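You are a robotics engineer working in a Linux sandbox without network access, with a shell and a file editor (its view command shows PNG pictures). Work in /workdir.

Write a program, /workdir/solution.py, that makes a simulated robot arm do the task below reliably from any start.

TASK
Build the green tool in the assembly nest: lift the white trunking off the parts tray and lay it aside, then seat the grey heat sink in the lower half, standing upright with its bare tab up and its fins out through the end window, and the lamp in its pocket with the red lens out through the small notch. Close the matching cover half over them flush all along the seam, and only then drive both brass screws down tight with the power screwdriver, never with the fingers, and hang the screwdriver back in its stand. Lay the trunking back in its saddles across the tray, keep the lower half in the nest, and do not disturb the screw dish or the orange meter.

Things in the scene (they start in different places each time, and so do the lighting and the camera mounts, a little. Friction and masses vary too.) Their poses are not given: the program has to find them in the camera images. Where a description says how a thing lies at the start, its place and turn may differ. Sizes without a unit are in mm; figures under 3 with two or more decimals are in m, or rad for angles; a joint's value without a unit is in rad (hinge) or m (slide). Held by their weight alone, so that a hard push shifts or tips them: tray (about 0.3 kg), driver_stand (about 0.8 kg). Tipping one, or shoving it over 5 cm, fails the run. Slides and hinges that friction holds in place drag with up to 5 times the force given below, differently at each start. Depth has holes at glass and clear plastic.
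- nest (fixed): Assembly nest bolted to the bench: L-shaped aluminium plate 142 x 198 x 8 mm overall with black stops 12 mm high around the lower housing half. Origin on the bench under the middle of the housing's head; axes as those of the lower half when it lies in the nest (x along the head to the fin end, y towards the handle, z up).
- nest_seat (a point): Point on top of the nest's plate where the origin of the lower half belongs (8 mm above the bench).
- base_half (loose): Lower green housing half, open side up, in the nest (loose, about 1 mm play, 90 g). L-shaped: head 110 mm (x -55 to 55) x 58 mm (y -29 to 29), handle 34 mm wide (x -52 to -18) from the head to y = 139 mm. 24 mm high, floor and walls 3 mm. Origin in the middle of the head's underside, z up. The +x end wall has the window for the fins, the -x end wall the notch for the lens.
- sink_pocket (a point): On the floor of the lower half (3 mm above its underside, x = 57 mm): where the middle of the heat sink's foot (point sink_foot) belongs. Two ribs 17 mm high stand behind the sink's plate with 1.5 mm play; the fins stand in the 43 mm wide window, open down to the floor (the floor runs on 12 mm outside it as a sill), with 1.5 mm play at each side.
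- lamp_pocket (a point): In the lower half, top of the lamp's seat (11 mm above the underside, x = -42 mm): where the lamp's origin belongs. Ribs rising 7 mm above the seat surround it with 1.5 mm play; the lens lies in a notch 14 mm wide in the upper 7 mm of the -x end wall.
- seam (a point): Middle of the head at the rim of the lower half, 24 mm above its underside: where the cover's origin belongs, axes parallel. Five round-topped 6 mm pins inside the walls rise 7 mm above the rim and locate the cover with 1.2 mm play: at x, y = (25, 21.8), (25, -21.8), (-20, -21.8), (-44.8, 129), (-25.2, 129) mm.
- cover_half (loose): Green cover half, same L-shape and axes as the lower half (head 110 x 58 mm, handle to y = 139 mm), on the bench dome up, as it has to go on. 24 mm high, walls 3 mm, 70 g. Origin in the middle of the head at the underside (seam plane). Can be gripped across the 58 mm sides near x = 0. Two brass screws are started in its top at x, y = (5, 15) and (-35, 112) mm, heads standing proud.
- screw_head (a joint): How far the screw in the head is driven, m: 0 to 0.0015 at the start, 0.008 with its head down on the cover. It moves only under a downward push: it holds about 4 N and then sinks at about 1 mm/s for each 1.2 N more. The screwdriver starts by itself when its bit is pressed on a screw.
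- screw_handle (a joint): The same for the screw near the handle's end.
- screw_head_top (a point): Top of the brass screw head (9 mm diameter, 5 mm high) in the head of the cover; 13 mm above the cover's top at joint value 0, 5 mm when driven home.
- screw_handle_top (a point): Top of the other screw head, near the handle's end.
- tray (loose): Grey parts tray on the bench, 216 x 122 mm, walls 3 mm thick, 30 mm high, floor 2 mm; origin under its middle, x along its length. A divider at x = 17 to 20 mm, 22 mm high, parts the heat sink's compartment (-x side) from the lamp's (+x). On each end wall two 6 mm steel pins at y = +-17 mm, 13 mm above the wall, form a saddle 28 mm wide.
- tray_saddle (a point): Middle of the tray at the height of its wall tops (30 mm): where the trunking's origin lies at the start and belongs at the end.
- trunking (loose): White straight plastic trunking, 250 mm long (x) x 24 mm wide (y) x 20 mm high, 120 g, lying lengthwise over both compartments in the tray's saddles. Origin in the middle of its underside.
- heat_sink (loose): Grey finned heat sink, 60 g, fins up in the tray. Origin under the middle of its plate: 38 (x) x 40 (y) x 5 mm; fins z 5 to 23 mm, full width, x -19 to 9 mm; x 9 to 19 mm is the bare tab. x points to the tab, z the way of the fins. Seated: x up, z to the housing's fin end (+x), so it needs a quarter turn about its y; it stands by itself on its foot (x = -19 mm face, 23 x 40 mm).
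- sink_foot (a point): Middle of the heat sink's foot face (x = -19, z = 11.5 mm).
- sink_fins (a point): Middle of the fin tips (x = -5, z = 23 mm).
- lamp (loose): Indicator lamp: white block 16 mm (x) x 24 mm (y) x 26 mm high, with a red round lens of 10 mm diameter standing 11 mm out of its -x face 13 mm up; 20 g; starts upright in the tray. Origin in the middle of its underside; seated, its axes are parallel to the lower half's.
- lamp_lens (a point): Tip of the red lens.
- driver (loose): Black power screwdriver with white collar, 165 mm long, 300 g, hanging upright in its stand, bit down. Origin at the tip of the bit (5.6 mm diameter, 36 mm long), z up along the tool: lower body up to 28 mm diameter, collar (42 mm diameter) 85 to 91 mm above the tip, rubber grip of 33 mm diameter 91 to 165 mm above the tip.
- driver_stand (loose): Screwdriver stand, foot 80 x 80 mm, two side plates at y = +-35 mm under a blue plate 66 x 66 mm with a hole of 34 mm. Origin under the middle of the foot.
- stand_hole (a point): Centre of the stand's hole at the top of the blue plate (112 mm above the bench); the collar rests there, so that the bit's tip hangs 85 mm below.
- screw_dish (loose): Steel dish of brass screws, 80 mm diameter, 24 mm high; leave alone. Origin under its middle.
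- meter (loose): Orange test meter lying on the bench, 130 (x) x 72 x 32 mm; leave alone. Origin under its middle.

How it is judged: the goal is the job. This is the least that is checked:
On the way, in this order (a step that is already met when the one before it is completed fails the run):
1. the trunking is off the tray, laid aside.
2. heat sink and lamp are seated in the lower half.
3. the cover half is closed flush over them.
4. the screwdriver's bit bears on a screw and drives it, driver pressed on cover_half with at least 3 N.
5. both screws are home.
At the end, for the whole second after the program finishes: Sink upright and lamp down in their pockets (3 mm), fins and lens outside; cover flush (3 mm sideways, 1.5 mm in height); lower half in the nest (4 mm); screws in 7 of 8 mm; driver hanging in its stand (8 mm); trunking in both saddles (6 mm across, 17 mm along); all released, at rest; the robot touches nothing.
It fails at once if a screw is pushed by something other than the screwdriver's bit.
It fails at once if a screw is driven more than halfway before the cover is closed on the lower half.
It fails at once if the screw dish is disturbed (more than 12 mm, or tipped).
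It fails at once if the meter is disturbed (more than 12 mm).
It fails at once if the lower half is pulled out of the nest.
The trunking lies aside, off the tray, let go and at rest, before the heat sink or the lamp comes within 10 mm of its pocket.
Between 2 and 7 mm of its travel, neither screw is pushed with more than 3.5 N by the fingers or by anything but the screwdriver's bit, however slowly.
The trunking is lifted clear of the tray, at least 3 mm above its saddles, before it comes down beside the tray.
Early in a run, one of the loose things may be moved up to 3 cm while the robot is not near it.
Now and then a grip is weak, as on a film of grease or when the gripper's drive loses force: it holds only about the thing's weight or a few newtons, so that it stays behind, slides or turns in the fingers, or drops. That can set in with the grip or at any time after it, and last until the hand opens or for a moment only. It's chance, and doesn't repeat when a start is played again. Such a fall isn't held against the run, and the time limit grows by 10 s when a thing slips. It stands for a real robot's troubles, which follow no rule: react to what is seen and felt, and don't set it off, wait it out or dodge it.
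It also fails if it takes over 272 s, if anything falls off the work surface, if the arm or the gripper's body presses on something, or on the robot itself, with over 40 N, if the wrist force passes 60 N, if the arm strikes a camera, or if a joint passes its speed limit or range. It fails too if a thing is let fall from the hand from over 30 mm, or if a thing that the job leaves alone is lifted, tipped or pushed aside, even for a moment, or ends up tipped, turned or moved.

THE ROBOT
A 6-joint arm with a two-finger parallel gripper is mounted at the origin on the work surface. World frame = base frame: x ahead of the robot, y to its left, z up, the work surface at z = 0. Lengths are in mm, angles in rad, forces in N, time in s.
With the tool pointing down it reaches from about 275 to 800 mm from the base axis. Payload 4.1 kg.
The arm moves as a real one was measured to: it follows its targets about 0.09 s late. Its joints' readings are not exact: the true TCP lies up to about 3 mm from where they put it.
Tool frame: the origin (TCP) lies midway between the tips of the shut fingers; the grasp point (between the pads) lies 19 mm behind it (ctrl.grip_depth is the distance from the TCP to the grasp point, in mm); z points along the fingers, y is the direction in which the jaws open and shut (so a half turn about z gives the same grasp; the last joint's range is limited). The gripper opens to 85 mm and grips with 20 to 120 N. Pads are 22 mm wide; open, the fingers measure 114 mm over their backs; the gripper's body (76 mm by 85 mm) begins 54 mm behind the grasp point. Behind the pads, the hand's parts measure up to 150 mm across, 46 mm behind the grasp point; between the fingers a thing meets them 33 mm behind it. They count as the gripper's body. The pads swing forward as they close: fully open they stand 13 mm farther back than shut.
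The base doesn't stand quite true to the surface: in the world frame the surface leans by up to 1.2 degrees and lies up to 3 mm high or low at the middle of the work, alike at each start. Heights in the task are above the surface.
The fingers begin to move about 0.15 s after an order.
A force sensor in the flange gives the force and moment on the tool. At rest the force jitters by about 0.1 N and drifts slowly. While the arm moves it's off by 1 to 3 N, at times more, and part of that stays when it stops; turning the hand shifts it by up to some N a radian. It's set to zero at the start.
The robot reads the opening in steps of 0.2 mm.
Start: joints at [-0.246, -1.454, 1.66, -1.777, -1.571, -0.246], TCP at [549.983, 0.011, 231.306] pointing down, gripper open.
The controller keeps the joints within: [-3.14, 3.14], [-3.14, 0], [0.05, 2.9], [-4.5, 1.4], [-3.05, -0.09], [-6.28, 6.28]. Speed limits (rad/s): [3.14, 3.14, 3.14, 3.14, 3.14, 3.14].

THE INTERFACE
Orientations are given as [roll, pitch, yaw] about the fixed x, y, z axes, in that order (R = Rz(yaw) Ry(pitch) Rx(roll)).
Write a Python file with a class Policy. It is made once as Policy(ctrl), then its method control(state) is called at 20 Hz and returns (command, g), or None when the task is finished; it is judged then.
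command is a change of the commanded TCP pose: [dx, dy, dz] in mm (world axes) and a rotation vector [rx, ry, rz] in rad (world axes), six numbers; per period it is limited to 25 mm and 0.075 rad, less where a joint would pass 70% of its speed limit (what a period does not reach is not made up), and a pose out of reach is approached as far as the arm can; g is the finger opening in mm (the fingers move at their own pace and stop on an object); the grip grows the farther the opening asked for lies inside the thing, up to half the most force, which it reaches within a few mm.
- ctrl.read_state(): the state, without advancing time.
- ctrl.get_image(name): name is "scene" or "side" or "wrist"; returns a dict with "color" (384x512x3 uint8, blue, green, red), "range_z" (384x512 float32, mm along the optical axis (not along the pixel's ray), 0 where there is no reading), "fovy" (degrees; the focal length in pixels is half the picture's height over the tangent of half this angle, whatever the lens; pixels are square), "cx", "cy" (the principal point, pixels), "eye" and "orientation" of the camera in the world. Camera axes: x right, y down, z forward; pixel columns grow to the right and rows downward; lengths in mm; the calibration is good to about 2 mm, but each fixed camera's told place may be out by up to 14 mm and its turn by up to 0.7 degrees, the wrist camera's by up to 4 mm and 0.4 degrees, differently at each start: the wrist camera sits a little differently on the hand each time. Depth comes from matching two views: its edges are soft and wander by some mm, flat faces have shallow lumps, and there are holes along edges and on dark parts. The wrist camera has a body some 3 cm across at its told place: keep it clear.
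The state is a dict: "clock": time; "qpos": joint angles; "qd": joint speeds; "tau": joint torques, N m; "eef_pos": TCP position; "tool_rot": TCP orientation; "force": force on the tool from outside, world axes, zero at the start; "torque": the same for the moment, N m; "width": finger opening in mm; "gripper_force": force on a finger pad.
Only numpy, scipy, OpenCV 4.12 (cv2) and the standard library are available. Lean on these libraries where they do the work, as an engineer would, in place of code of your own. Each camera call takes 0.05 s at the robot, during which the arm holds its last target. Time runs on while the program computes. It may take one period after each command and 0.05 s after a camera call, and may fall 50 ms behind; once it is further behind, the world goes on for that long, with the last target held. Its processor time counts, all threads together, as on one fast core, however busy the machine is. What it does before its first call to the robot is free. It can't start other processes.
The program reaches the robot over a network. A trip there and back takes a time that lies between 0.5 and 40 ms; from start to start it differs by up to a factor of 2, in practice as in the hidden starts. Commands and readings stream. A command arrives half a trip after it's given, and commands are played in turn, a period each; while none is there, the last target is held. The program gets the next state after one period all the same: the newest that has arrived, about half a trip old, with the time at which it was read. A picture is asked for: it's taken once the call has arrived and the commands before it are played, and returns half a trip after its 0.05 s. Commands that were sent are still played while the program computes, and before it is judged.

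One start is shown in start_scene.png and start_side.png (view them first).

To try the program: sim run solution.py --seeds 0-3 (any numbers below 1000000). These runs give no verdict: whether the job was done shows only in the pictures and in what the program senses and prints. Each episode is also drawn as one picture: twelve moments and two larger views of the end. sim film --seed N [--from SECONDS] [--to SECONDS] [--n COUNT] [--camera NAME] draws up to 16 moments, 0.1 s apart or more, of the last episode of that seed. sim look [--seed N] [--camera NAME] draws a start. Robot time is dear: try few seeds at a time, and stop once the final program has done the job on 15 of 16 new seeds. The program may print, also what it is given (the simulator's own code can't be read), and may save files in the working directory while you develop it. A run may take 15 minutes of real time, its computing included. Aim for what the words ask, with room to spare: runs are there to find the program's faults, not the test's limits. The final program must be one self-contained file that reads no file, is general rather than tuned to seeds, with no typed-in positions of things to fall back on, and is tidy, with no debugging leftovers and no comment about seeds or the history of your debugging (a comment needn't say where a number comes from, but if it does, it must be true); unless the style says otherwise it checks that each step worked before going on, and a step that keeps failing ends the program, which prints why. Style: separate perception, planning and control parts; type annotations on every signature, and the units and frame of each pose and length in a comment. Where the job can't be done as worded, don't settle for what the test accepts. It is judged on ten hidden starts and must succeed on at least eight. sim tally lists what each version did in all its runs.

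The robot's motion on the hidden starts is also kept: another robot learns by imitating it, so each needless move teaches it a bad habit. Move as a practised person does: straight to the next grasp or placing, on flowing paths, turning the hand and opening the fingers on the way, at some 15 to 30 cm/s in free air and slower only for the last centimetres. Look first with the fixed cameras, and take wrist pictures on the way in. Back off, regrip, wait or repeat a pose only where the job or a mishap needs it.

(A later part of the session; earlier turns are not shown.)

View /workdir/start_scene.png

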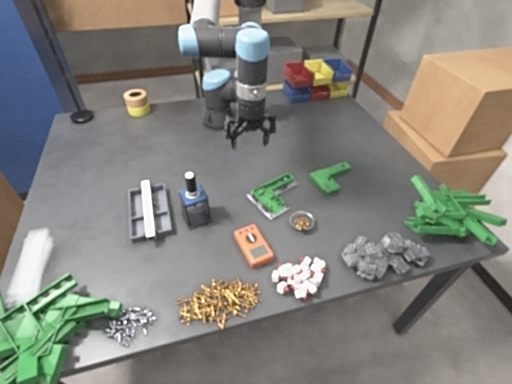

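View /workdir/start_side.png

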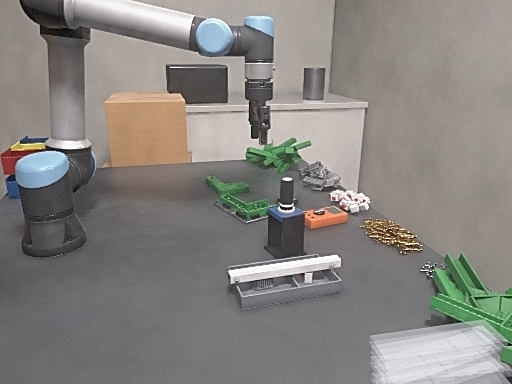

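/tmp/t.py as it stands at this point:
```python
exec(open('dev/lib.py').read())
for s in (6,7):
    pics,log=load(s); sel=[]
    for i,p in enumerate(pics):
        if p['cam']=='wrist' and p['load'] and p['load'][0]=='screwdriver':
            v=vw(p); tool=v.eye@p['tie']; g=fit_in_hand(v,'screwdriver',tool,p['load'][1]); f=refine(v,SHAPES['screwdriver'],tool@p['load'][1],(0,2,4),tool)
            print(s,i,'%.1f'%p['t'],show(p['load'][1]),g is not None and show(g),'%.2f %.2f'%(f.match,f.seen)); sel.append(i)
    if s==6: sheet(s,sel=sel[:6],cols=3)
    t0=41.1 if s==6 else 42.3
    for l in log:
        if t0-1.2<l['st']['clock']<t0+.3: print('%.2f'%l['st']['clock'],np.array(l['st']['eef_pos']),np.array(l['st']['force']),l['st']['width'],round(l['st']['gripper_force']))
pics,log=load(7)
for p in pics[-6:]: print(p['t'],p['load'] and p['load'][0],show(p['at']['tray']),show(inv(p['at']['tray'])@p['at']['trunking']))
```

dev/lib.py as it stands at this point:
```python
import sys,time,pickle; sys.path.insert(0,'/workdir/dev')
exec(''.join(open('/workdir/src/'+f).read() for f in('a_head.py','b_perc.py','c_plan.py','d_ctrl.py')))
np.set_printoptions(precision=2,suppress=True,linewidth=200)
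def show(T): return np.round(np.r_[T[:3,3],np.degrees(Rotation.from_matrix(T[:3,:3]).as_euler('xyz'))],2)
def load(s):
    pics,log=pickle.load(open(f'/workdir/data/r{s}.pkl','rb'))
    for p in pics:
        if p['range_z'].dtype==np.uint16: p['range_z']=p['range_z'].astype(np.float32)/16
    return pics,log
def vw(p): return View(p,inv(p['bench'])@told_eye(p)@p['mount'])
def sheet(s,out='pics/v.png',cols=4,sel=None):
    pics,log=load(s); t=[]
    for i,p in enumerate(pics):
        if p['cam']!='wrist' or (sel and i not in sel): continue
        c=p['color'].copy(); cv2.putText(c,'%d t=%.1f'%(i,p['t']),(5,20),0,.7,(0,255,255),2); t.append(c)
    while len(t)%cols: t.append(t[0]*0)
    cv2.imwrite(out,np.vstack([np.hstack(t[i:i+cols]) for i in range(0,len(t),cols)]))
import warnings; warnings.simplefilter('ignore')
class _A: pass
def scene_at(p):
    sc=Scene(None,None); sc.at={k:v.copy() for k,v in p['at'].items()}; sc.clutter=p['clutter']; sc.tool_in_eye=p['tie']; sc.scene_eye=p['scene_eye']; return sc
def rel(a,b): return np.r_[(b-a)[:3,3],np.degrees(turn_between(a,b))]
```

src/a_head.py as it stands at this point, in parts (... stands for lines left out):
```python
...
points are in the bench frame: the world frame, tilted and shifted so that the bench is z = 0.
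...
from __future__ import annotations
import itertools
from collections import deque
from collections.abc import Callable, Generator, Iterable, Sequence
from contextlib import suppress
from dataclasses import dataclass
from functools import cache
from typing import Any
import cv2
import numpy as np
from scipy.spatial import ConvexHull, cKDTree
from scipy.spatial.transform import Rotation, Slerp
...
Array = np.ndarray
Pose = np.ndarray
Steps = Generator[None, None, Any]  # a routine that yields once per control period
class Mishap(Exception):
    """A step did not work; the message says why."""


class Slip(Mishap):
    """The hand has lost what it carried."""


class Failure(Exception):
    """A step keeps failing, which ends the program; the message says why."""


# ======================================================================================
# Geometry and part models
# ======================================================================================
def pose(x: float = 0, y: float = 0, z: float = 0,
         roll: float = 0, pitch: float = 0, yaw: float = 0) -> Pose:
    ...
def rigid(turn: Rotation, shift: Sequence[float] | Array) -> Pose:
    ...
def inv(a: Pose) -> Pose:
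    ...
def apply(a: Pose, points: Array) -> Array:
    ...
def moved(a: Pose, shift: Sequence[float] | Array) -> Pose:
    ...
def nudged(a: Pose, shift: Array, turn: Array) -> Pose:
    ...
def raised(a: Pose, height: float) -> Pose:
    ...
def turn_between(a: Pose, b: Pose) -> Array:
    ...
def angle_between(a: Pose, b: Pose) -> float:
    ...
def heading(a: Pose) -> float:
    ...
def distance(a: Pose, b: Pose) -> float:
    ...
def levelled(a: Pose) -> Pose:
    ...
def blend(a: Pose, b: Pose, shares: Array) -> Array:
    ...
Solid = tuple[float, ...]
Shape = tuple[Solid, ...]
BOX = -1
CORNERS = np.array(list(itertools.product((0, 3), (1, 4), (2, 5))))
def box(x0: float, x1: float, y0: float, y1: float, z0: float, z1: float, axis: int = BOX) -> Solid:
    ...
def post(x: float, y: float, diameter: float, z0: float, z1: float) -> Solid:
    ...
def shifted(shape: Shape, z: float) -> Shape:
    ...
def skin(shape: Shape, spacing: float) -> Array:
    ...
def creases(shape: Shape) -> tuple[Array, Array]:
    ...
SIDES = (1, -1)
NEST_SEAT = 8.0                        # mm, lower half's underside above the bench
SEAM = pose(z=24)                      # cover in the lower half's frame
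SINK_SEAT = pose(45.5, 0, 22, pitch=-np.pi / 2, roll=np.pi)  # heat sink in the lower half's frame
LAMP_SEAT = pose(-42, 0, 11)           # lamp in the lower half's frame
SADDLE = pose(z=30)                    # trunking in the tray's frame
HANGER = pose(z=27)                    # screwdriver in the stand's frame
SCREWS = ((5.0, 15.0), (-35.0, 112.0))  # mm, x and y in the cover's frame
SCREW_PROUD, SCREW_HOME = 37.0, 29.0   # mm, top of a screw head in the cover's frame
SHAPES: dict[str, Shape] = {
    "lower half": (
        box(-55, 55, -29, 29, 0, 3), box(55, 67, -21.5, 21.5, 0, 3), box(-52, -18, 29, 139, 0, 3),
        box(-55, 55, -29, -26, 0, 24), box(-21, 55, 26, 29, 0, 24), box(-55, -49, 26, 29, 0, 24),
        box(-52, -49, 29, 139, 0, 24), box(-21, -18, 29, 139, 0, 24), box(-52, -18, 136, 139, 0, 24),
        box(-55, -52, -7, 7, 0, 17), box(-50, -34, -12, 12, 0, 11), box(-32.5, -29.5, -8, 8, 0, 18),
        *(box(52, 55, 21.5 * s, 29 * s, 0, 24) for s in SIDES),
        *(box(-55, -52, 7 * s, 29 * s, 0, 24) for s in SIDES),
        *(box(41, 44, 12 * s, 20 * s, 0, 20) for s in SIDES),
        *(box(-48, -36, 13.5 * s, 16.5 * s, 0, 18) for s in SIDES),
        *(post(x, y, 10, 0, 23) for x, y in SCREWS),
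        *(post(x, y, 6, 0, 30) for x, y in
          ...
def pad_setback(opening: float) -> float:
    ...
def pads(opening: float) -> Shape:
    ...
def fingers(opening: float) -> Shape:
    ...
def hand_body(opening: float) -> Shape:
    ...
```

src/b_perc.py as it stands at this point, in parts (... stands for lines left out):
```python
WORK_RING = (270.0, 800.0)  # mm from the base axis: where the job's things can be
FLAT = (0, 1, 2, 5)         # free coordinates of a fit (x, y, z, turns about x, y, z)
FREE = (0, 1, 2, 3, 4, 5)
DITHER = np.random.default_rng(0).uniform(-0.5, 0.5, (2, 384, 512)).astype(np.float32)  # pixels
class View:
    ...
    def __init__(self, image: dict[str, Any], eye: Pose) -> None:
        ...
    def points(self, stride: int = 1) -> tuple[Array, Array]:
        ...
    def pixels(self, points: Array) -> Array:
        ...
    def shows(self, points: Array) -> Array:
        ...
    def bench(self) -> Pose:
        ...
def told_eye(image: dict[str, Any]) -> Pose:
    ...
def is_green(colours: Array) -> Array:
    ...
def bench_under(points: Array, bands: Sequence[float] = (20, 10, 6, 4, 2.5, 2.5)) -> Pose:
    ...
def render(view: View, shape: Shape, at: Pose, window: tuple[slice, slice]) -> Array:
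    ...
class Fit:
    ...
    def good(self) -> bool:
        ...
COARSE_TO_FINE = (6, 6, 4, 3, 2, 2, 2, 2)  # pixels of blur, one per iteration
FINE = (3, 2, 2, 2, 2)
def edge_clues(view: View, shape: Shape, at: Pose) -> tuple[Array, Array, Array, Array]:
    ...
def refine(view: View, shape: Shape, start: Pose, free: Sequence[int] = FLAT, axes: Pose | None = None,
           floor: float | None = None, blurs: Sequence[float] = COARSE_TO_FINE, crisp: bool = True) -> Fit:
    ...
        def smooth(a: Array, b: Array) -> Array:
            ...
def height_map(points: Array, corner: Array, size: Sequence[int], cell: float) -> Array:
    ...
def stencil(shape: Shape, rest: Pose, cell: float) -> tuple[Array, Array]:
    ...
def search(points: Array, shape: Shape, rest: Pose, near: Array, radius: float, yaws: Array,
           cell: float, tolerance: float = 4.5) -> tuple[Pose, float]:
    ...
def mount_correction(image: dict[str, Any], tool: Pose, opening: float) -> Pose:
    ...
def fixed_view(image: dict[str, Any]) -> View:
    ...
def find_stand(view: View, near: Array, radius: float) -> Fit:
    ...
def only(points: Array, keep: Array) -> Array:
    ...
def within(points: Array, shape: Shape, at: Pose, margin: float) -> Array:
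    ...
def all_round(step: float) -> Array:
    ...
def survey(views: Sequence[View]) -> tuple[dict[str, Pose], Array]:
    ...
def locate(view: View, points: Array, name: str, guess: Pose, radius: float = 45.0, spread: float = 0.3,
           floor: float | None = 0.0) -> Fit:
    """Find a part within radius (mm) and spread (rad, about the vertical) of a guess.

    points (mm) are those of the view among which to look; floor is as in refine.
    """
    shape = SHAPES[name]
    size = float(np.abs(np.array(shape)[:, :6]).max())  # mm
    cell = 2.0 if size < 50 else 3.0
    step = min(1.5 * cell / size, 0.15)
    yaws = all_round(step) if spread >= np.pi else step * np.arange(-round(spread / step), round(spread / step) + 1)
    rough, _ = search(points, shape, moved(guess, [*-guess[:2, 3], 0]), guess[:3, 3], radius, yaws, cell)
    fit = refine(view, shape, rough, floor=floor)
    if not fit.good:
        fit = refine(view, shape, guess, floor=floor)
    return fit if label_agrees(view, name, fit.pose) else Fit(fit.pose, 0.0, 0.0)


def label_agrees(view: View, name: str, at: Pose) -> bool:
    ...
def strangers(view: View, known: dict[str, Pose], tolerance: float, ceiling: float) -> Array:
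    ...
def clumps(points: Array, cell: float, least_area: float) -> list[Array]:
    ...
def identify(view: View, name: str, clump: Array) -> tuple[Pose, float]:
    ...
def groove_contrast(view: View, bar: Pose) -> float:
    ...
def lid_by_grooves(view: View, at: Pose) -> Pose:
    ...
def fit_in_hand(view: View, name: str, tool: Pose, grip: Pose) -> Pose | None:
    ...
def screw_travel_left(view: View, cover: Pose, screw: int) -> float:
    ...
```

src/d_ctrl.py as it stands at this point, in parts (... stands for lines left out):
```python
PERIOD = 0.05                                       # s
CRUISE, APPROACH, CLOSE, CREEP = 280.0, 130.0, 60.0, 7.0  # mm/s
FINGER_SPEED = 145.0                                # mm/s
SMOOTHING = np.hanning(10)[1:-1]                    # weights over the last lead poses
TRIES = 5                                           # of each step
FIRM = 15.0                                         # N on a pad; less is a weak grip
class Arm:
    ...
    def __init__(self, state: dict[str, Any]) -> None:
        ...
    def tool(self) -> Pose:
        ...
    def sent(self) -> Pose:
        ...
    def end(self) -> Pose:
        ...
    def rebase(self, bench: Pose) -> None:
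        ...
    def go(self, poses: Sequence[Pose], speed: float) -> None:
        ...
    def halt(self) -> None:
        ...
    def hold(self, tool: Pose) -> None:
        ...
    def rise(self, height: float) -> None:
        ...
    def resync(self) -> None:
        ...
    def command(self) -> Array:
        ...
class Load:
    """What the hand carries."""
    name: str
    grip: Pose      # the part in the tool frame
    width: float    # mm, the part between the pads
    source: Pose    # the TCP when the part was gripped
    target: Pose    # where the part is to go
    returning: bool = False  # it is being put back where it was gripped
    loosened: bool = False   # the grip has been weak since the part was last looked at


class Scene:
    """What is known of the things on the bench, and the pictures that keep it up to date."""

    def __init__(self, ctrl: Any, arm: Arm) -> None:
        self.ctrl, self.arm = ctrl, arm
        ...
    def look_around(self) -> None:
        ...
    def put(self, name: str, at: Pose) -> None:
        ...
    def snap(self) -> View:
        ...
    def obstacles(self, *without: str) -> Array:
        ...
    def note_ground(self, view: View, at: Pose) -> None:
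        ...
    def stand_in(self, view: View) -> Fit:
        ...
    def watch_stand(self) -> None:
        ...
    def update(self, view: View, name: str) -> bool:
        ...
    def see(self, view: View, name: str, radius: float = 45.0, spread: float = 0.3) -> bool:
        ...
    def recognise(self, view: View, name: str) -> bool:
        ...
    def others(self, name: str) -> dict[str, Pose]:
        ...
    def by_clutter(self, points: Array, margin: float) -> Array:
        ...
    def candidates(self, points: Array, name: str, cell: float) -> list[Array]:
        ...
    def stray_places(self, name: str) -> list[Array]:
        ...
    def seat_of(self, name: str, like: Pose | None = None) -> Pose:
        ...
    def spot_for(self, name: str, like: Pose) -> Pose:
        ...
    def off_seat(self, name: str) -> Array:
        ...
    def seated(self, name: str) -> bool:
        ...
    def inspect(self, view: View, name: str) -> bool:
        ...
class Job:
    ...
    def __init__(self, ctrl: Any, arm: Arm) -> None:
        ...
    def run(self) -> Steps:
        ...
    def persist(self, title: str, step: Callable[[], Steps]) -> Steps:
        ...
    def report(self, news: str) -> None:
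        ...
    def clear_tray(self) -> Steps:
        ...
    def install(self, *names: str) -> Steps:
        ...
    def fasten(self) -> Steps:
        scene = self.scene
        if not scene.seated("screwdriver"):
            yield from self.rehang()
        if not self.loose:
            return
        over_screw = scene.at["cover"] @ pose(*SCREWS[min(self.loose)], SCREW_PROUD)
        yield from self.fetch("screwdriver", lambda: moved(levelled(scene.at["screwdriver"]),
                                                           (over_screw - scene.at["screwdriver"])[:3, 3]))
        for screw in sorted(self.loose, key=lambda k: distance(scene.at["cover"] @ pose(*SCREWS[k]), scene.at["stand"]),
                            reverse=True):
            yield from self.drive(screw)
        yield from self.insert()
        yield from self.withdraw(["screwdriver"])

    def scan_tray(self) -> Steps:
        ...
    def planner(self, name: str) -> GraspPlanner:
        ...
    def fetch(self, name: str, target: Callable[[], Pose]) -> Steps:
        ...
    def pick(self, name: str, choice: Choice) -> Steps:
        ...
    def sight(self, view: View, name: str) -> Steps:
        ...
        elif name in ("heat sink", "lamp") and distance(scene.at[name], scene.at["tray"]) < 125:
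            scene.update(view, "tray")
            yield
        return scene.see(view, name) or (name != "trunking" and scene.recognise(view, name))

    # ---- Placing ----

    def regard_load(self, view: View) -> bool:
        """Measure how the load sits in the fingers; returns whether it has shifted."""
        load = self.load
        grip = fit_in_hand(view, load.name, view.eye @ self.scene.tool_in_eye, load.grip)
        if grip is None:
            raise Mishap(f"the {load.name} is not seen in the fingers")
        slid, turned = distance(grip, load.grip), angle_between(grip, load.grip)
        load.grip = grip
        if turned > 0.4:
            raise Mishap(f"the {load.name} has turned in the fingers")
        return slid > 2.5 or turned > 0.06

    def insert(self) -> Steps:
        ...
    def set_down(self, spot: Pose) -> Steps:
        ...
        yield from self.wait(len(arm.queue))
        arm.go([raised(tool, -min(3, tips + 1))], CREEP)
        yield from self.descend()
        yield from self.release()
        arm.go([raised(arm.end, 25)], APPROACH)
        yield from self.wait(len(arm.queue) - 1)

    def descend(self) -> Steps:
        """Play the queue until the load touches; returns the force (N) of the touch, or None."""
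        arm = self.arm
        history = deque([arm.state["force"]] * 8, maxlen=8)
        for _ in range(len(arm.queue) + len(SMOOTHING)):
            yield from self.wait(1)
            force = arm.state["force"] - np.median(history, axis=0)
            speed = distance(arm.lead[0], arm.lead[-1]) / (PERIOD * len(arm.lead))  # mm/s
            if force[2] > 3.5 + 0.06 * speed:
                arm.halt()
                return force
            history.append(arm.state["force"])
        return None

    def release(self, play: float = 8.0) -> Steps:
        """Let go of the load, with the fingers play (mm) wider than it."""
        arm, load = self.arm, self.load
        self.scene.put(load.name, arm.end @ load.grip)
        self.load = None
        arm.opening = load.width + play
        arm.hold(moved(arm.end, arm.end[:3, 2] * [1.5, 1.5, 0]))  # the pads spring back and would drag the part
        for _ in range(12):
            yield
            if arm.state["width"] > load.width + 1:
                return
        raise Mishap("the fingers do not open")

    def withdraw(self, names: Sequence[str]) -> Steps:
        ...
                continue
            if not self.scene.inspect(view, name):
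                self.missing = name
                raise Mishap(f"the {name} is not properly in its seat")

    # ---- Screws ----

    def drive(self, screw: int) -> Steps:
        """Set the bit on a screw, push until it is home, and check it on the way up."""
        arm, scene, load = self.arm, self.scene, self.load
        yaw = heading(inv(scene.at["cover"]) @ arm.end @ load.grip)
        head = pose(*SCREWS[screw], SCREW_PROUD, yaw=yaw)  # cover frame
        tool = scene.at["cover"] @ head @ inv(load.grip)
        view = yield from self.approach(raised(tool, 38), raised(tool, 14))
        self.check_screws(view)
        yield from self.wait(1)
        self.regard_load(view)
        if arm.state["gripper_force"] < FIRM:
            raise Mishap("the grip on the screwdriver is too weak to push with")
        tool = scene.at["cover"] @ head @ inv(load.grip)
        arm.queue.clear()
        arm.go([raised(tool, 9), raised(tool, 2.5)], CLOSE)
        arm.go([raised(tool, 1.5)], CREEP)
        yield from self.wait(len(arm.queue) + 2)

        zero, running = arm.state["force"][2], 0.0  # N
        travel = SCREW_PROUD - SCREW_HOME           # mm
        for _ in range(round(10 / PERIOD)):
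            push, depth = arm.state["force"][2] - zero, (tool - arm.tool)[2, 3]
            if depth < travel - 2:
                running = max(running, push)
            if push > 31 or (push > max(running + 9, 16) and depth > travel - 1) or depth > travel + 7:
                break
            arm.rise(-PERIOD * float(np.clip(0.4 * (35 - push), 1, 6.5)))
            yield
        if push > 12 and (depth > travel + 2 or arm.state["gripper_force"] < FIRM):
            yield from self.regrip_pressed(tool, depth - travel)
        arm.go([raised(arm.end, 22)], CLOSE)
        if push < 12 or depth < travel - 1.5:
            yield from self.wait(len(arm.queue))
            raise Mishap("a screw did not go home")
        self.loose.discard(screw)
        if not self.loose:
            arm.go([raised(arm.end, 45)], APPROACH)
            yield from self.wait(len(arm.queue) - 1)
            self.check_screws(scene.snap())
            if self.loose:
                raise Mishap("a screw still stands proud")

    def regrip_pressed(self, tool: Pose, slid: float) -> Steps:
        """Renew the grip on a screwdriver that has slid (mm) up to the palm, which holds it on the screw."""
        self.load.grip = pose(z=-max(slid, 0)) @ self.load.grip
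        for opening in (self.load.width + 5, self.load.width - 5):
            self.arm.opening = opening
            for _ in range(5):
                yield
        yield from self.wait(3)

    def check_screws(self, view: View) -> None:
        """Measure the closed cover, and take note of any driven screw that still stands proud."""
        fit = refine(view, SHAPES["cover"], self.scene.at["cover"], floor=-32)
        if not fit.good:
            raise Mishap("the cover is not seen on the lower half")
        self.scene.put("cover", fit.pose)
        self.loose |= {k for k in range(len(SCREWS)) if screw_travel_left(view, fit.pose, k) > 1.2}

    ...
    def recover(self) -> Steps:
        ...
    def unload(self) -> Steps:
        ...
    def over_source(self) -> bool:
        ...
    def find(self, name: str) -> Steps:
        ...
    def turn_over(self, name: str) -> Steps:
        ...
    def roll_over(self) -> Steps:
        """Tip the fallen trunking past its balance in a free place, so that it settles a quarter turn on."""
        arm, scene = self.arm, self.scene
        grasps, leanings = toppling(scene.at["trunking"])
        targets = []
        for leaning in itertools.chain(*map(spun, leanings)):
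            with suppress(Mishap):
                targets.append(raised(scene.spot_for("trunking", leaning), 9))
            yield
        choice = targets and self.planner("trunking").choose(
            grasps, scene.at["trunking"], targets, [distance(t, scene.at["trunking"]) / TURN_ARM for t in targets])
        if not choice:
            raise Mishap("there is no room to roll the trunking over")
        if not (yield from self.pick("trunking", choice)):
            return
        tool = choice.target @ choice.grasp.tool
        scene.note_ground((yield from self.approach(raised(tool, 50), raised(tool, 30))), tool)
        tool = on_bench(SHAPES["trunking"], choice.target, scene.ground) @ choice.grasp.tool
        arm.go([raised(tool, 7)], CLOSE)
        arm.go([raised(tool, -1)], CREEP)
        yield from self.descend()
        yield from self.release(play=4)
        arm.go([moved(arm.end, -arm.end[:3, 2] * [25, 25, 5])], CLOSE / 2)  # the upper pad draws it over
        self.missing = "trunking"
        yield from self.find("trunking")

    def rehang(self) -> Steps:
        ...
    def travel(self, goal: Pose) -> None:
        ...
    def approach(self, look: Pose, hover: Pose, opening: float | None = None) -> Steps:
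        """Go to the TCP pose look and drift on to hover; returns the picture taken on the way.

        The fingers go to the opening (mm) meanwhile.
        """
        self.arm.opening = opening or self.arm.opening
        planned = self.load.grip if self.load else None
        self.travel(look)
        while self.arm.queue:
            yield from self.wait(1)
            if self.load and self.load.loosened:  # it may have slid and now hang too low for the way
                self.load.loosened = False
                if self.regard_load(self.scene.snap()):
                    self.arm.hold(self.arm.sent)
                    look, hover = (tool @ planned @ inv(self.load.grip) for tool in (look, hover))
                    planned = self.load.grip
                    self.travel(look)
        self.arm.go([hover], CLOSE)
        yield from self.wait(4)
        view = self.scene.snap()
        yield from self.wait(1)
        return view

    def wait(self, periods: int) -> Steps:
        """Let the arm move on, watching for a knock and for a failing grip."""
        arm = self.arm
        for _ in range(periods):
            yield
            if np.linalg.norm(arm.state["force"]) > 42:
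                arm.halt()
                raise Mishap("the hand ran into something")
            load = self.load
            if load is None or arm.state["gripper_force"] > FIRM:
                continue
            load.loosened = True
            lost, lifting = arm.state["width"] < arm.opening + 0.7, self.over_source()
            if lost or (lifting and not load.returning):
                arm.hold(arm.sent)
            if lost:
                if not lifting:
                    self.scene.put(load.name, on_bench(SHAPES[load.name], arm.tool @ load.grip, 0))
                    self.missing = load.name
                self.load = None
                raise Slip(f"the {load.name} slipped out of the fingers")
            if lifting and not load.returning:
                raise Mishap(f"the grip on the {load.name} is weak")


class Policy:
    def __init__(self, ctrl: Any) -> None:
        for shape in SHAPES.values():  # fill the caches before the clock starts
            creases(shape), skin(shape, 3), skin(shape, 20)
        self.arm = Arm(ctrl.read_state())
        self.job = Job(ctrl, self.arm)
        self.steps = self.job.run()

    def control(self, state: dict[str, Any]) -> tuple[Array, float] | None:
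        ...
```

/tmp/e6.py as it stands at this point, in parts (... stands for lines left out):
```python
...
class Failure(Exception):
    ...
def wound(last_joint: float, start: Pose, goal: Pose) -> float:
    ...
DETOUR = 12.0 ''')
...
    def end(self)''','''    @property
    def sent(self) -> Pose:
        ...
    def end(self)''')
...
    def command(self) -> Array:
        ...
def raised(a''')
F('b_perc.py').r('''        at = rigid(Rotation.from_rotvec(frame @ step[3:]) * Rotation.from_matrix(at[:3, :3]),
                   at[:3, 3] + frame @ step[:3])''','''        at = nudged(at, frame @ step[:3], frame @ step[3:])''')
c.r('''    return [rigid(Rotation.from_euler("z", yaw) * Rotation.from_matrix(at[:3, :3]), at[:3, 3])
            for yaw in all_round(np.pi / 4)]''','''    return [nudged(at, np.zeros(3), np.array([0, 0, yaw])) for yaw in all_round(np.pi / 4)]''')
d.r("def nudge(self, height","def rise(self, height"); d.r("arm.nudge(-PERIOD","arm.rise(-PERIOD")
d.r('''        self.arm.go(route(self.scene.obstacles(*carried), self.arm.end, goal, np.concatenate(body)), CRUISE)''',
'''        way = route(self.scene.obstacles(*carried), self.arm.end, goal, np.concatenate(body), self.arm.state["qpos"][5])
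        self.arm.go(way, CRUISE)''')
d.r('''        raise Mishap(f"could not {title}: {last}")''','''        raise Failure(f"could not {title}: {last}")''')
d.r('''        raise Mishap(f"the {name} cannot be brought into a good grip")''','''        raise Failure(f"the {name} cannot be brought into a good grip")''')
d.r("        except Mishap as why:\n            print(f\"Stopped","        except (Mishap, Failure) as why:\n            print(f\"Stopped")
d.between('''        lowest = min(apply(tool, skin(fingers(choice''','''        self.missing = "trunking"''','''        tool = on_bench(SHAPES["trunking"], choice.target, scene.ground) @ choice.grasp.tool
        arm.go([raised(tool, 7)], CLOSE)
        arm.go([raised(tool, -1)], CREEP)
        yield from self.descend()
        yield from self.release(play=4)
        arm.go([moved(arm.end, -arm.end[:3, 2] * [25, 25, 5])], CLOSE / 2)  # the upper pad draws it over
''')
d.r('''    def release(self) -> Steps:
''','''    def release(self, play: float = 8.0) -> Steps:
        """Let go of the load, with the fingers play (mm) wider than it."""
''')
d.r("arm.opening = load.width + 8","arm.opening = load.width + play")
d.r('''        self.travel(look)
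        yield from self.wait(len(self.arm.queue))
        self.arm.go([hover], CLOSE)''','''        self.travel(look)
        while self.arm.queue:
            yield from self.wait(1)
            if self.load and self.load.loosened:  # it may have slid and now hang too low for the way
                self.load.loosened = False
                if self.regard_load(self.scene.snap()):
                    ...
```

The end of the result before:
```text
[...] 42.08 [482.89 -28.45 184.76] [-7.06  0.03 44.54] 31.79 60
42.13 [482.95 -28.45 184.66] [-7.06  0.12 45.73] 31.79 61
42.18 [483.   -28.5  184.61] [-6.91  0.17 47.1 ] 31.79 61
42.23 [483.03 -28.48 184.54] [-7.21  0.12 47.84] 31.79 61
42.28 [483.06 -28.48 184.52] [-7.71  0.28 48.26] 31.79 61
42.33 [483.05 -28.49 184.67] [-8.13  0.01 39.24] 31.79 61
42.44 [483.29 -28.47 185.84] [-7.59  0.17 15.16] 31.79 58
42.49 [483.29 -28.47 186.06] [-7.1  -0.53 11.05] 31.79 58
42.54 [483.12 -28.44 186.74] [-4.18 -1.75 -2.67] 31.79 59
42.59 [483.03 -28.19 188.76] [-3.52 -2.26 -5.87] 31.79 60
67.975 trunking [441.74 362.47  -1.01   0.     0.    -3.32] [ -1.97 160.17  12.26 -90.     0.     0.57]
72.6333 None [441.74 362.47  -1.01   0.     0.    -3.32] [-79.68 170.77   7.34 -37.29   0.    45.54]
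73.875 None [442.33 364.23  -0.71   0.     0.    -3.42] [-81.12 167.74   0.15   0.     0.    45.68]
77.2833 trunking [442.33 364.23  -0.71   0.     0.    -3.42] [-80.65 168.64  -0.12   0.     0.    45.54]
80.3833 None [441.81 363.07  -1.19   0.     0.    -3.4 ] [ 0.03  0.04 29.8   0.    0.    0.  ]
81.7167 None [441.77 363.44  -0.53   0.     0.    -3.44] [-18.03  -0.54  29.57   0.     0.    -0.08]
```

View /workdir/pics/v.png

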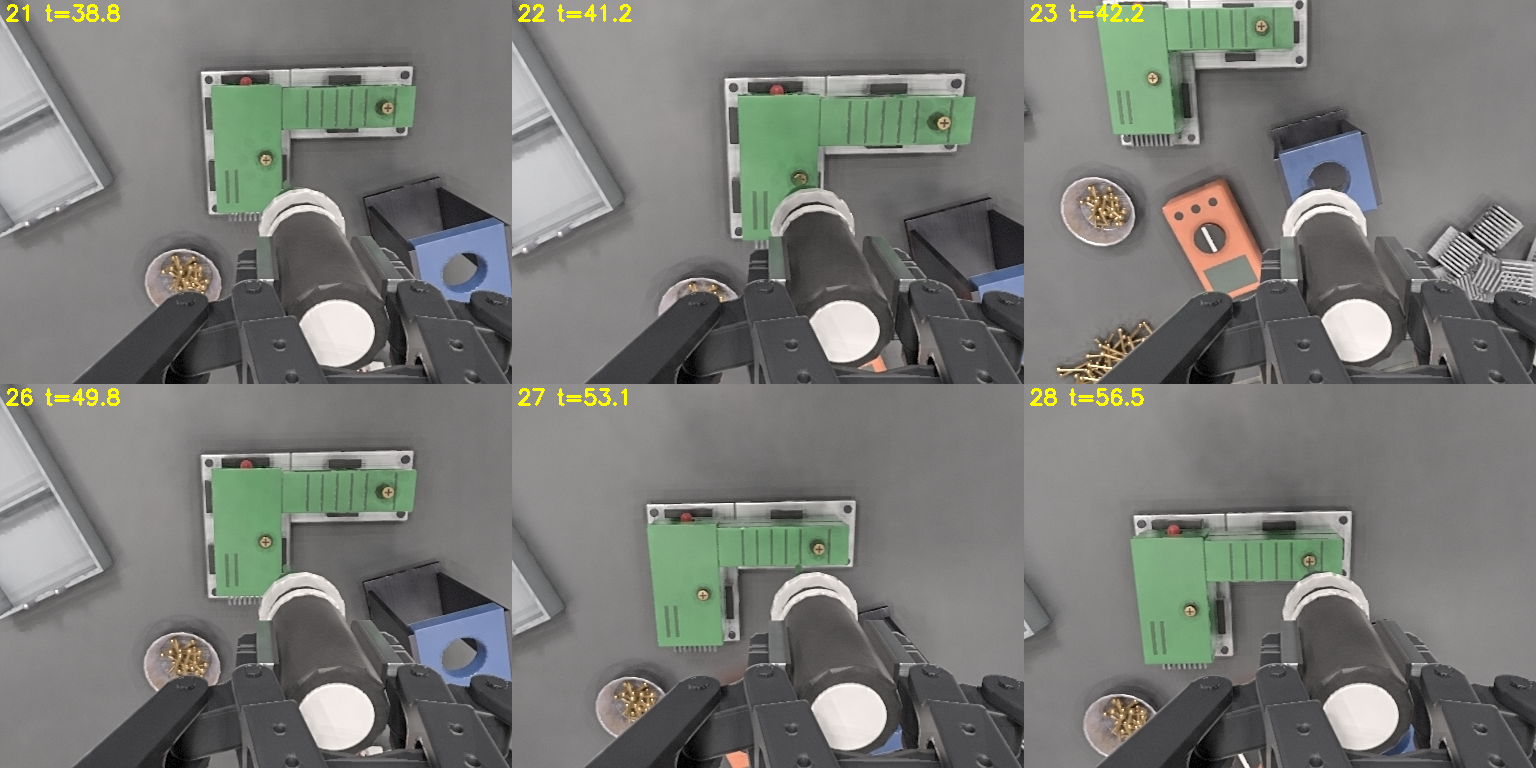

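```bash
cd /workdir && cat > /tmp/t.py <<'E'
exec(open('dev/lib.py').read())
tiles=[]
for s in (5,6,7):
  pics,log=load(s)
  for p in pics[-5:]:
    if p['load'] or p['cam']!='wrist': continue
    v=vw(p); sc=scene_at(p); c=p['color'].copy()
    if distance(sc.at['trunking'],sc.seat_of('trunking'))<25:
        seat=sc.seat_of('trunking'); f=locate(v,v.points(2)[0],'trunking',seat,spread=.1,floor=None); g=refine(v,SHAPES['trunking'],seat)
        print(s,p['t'],show(inv(seat)@f.pose),f.match,f.seen,show(inv(seat)@g.pose),g.match)
        for q in v.pixels(apply(seat,creases(SHAPES['trunking'])[0])): cv2.circle(c,tuple(int(x) for x in q),1,(0,0,255),-1)
    tiles.append(c)
while len(tiles)%3: tiles.append(c*0)
cv2.imwrite('pics/v.png',np.vstack([np.hstack(tiles[i:i+3]) for i in range(0,len(tiles),3)]))
E
python3 /tmp/t.py
```

View /workdir/pics/v.png

```text
5 63.7333 [-0.6   1.11  0.07  0.    0.   -0.03] 0.9358836206896551 0.6879828725681839 [-0.6   1.11  0.07  0.    0.   -0.03] 0.9382113821138212
6 69.7167 [16.75  0.97  0.32  0.    0.    0.01] 0.8119807608220376 0.8002095703807195 [-0.32  0.94  0.33  0.    0.    0.  ] 0.9498495486459378
7 80.3833 [ 0.28 -0.24  0.27  0.    0.   -0.17] 0.9388145315487572 0.7652101769911505 [ 0.3  -0.23  0.27  0.    0.   -0.17] 0.9461426491994177
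7 81.7167 [ 0.44 -1.3   0.07  0.    0.    0.18] 0.9617996604414262 1.0 [ 0.44 -1.3   0.07  0.    0.    0.18] 0.9597457627118644
```

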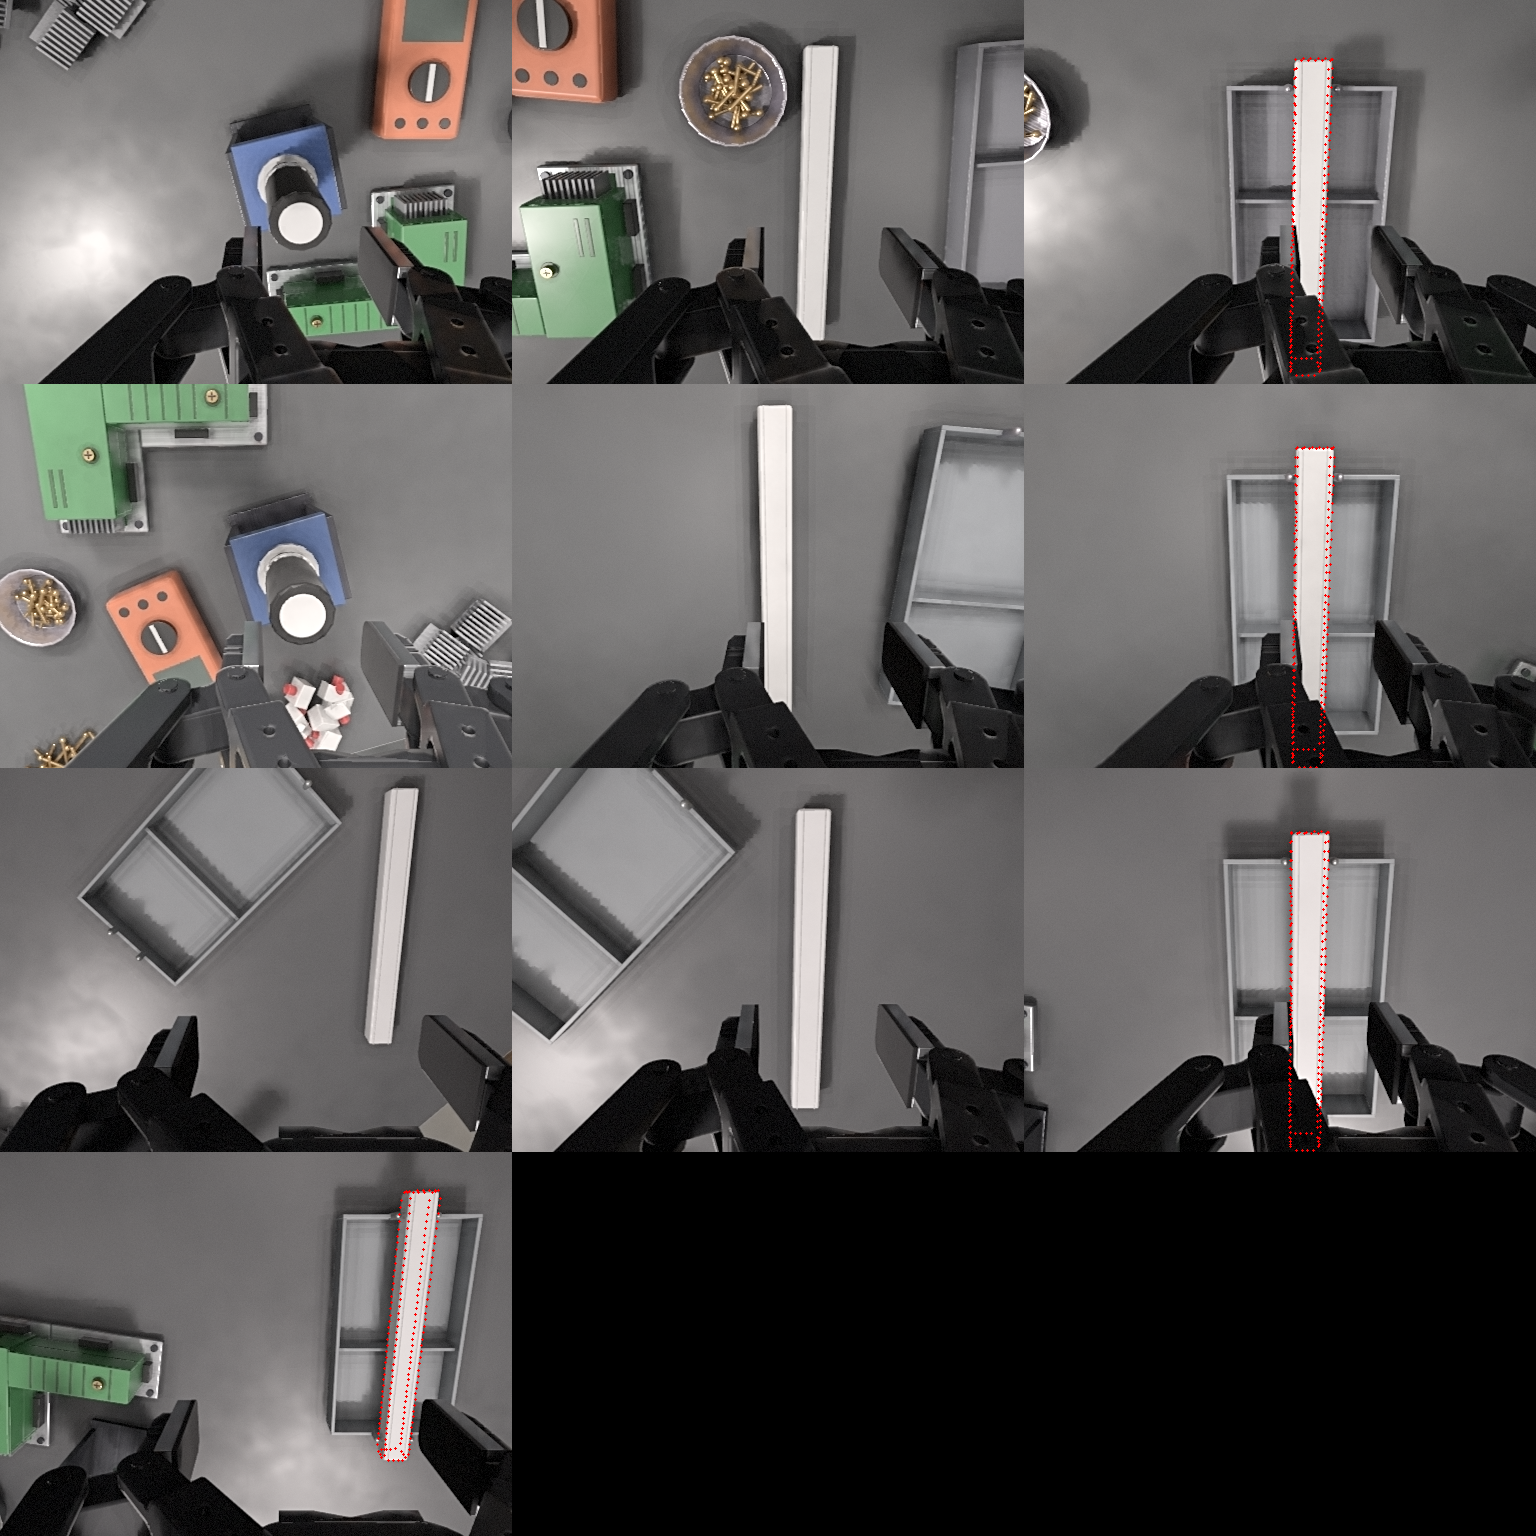

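```bash
cd /workdir && cat > /tmp/e8.py <<'E'
exec(open('dev/ed.py').read())
F('a_head.py').r('''class Failure(''','''class Waver(Mishap):
    """The grip has weakened or come back, so the load may have shifted."""


class Failure(''')
b=F('b_perc.py')
b.r('''    if not fit.good:
        fit = refine(view, shape, guess, floor=floor)
''','''    starts = [guess]
    if size > 100:  # a long part fits nearly as well a little farther along
        starts += [rough @ pose(x) for x in (-15, 15)]
    for start in starts:
        if fit.match < 0.9 or not fit.good:
            fit = max(fit, refine(view, shape, start, floor=floor), key=lambda fit: (fit.good, fit.match))
''')
d=F('d_ctrl.py')
d.r('''    loosened: bool = False   # the grip has been weak since the part was last looked at
''','''    weak: bool = False       # the grip has lost its force
''')
d.r('''        for screw in sorted(self.loose, key=lambda k: distance(scene.at["cover"] @ pose(*SCREWS[k]), scene.at["stand"]),
                            reverse=True):
            yield from self.drive(screw)
''','''        for _ in range(2 * len(SCREWS)):  # the screw nearer the stand comes last
            yield from self.drive(max(self.loose, key=lambda k: distance(scene.at["cover"] @ pose(*SCREWS[k]), scene.at["stand"])))
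            if not self.loose:
                break
        else:
            raise Mishap("a screw does not go home")
''')
d.between('    def regard_load(','    def descend(','''    def regard_load(self, view: View) -> None:
        """Measure how the load sits in the fingers."""
        load = self.load
        grip = fit_in_hand(view, load.name, view.eye @ self.scene.tool_in_eye, load.grip)
        if grip is None:
            raise Mishap(f"the {load.name} is not seen in the fingers")
        turned, load.grip = angle_between(grip, load.grip), grip
        if turned > 0.4:
            raise Mishap(f"the {load.name} has turned in the fingers")

    def attentively(self, routine: Callable[[], Steps]) -> Steps:
        """Carry out a routine; if the grip wavers, look at the load and take the routine up anew from there."""
        for _ in range(TRIES):
            try:
                return (yield from routine())
            except Waver:
                yield from self.wait(0)
                self.regard_load(self.scene.snap())
        raise Mishap(f"the grip on the {self.load.name} keeps failing")

    def carry(self, place: Pose, look: float, hover: float) -> Steps:
        """Bring the load to look (mm) above a pose and on to hover (mm); returns the picture taken on the way."""
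        return (yield from self.attentively(
            lambda: self.approach(*(raised(place @ inv(self.load.grip), height) for height in (look, hover)))))

    def insert(self) -> Steps:
        """Carry the load to its seat, lower it in and let go."""
        arm, scene, load = self.arm, self.scene, self.load
        seat, gripped = SEATS[load.name], load.grip
        if load.name == "screwdriver" and load.grip[2, 2] < -0.9:
            load.target = arm.end @ load.grip
        for _ in range(2):
            view = yield from self.carry(scene.seat_of(load.name, load.target), seat.look, max(seat.look - 30, seat.clear))
            scene.update(view, seat.host)
            yield
            self.regard_load(view)
            yield
            place = scene.seat_of(load.name, load.target)
            shifted = load.name != "screwdriver" and (distance(gripped, load.grip) > 2.5 or angle_between(gripped, load.grip) > 0.06)
            if shifted and not self.planner(load.name).can_place(place @ inv(load.grip), load.width):
                raise Mishap(f"the {load.name} has shifted in the fingers")
            if (yield from self.attentively(lambda: self.lower_into(place, seat))):
                yield from self.release()
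                return
            arm.go([raised(place @ inv(load.grip), seat.clear)], CLOSE)
        raise Mishap(f"the {load.name} catches on the {seat.host}")

    def lower_into(self, place: Pose, seat: Seat) -> Steps:
        """Lower the load to a pose, slowly where it could catch; returns whether it got there."""
        arm = self.arm
        tool = place @ inv(self.load.grip)

        def down_to(height: float, speed: float) -> None:
            """Queue a descent to a height (mm) above the seat at speed (mm/s), unless the load is already lower."""
            arm.go([raised(tool, min(height, (arm.end - tool)[2, 3]))], speed)

        arm.queue.clear()
        down_to(seat.clear, APPROACH)
        down_to(seat.tight[0], CLOSE)
        yield from self.wait(len(arm.queue) - 1)
        for _ in range(4):
            down_to(seat.tight[1], seat.speed)
            down_to(2, CLOSE)
            down_to(-1, CREEP)
            force = yield from self.descend()
            if force is None or (arm.tool - tool)[2, 3] < 2.5:
                return True
            if np.linalg.norm(force[:2]) < 0.25 * force[2]:
                break
            tool = moved(tool, [*(0.5 * force[:2] / np.linalg.norm(force[:2])), 0])  # give way to a slope
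            arm.go([raised(tool, (arm.end - tool)[2, 3] + 0.5)], CREEP)
        return False

    def set_down(self, spot: Pose) -> Steps:
        """Put the load down on the bench, at spot or as near to that pose as its grip allows, and let go."""
        arm, scene, load = self.arm, self.scene, self.load
        view = yield from self.carry(spot, 50, 30)
        scene.note_ground(view, spot)
        grip = fit_in_hand(view, load.name, view.eye @ scene.tool_in_eye, load.grip)
        if grip is not None:
            spot, load.grip = resting(load.name, spot, spot @ inv(load.grip) @ grip, grip), grip
        yield
        yield from self.attentively(lambda: self.lower_onto_bench(spot, 20.0 if grip is None else 2.0))
        yield from self.release()
        arm.go([raised(arm.end, 25)], APPROACH)
        yield from self.wait(len(arm.queue) - 1)

    def lower_onto_bench(self, spot: Pose, doubt: float) -> Steps:
        """Lower the load, posed as in spot, until it touches the bench, which may be up to doubt (mm) early."""
        arm, load, ground = self.arm, self.load, self.scene.ground
        tool = on_bench(SHAPES[load.name], spot, ground) @ inv(load.grip)
        tips = apply(tool, skin(fingers(load.width), 3))[:, 2].min() - ground  # mm
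        arm.queue.clear()
        for height, speed in ((doubt + 14, APPROACH), (doubt - min(tips, 0), CLOSE)):
            arm.go([raised(tool, min(height, (arm.end - tool)[2, 3]))], speed)
        yield from self.wait(len(arm.queue))
        arm.go([raised(tool, -min(3, tips + 1))], CREEP)
        yield from self.descend()

''')
d.r("                yield from self.wait(0)\n","                yield\n")
d.between('    def drive(','    def regrip_pressed(','''    def drive(self, screw: int) -> Steps:
        """Set the bit on a screw, push until it is home, and check it on the way up."""
        arm, scene, load = self.arm, self.scene, self.load
        head = pose(*SCREWS[screw], SCREW_PROUD, yaw=heading(inv(scene.at["cover"]) @ arm.end @ load.grip))  # cover frame
        view = yield from self.carry(scene.at["cover"] @ head, 38, 14)
        self.check_screws(view)
        yield
        self.regard_load(view)
        if screw not in self.loose:
            return
        free = arm.state["force"][2]  # N, the reading without contact
        yield from self.attentively(lambda: self.set_bit(scene.at["cover"] @ head))
        if (yield from self.press(scene.at["cover"] @ head @ inv(load.grip), free)):
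            self.loose.discard(screw)
        arm.go([raised(arm.end, 22)], CLOSE)
        if screw in self.loose or not self.loose:
            arm.go([raised(arm.end, 45)], APPROACH)
            yield from self.wait(len(arm.queue) - 1)
            self.check_screws(scene.snap())

    def set_bit(self, head: Pose) -> Steps:
        """Bring the bit to just above a screw's head, given as the screwdriver's pose when it touches."""
        arm, tool = self.arm, head @ inv(self.load.grip)
        if self.load.weak:
            raise Mishap("the grip on the screwdriver is too weak to push with")
        arm.queue.clear()
        arm.go([raised(tool, float(np.clip((arm.end - tool)[2, 3], 2.5, 9))), raised(tool, 2.5)], CLOSE)
        arm.go([raised(tool, 1.5)], CREEP)
        yield from self.wait(len(arm.queue) + 2)

    def press(self, tool: Pose, free: float) -> Steps:
        """Push a screw down until it stops; returns whether that was at its home.

        tool is the TCP's pose with the bit on an undriven screw, free the force reading (N) without contact.
        """
        arm, running = self.arm, 0.0      # N, the push while the screw sinks
        travel = SCREW_PROUD - SCREW_HOME  # mm
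        for _ in range(round(10 / PERIOD)):
            push, depth = arm.state["force"][2] - free, (tool - arm.tool)[2, 3]
            if depth < travel - 2:
                running = max(running, push)
            if push > 31 or (push > max(running + 9, 16) and depth > travel - 1) or depth > travel + 7:
                break
            arm.rise(-PERIOD * float(np.clip(0.4 * (35 - push), 1, 6.5)))
            yield
        if push > 12 and (depth > travel + 2 or arm.state["gripper_force"] < FIRM):
            yield from self.regrip_pressed(depth - travel)
        return bool(push > 12 and depth > travel - 1.5)

''')
d.r("def regrip_pressed(self, tool: Pose, slid","def regrip_pressed(self, slid")
d.r('''        """Measure the closed cover, and take note of any driven screw that still stands proud."""''','''        """Measure the closed cover, and which of the screws in sight still stand proud."""''')
d.r('''        self.loose |= {k for k in range(len(SCREWS)) if screw_travel_left(view, fit.pose, k) > 1.2}
''','''        left = [screw_travel_left(view, fit.pose, screw) for screw in range(len(SCREWS))]  # mm
        self.loose |= {screw for screw, gap in enumerate(left) if gap > 1.2}
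        self.loose -= {screw for screw, gap in enumerate(left) if gap < 0.5}
''')
d.between('''        tool = choice.target @ choice.grasp.tool
        scene.note_ground((yield''','''        yield from self.release(play=4)''','''        scene.note_ground((yield from self.carry(choice.target, 45, 25)), choice.target)
        yield from self.attentively(lambda: self.lower_onto_bench(choice.target, 2.0))
''')
d.r('''        planned = self.load.grip if self.load else None
''','')
d.between('''        while self.arm.queue:
            yield from self.wait(1)''','''        self.arm.go([hover], CLOSE)''','''        yield from self.wait(len(self.arm.queue))
''')
d.between('    def wait(','class Policy','''    def wait(self, periods: int) -> Steps:
        """Let the arm move on, watching for a knock and for a failing grip."""
        for _ in range(periods):
            yield
            if np.linalg.norm(self.arm.state["force"]) > 42:
                self.arm.halt()
                raise Mishap("the hand ran into something")
            if self.load:
                self.feel_grip()

    def feel_grip(self) -> None:
        """Stop the arm and raise a mishap if the load is gone, or the grip has weakened or come back."""
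        arm, load = self.arm, self.load
        was_weak, load.weak = load.weak, arm.state["gripper_force"] < (2 * FIRM if load.weak else FIRM)
        lost, lifting = load.weak and arm.state["width"] < arm.opening + 0.7, self.over_source()
        if not lost and (load.weak == was_weak or load.returning):
            return
        arm.hold(arm.sent)
        if not lost:
            raise (Mishap if lifting else Waver)(f"the grip on the {load.name} is weak")
        if not lifting:
            self.scene.put(load.name, on_bench(SHAPES[load.name], arm.tool @ load.grip, 0))
            self.missing = load.name
        self.load = None
        raise Slip(f"the {load.name} slipped out of the fingers")


''')
E
python3 /tmp/e8.py; grep -n "def release" -A16 src/d_ctrl.py
```

```text
578:    def release(self, play: float = 8.0) -> Steps:
579-        """Let go of the load, with the fingers play (mm) wider than it."""
580-        arm, load = self.arm, self.load
581-        self.scene.put(load.name, arm.end @ load.grip)
582-        self.load = None
583-        arm.opening = load.width + play
584-        arm.hold(moved(arm.end, arm.end[:3, 2] * [1.5, 1.5, 0]))  # the pads spring back and would drag the part
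585-        for _ in range(12):
586-            yield
587-            if arm.state["width"] > load.width + 1:
588-                return
589-        raise Mishap("the fingers do not open")
590-
591-    def withdraw(self, names: Sequence[str]) -> Steps:
592-        """Rise from the first part named; check on the way that it, and any other in sight, is in its seat."""
593-        arm = self.arm
594-        if names[0] == "trunking":  # far enough ahead to see its end
```

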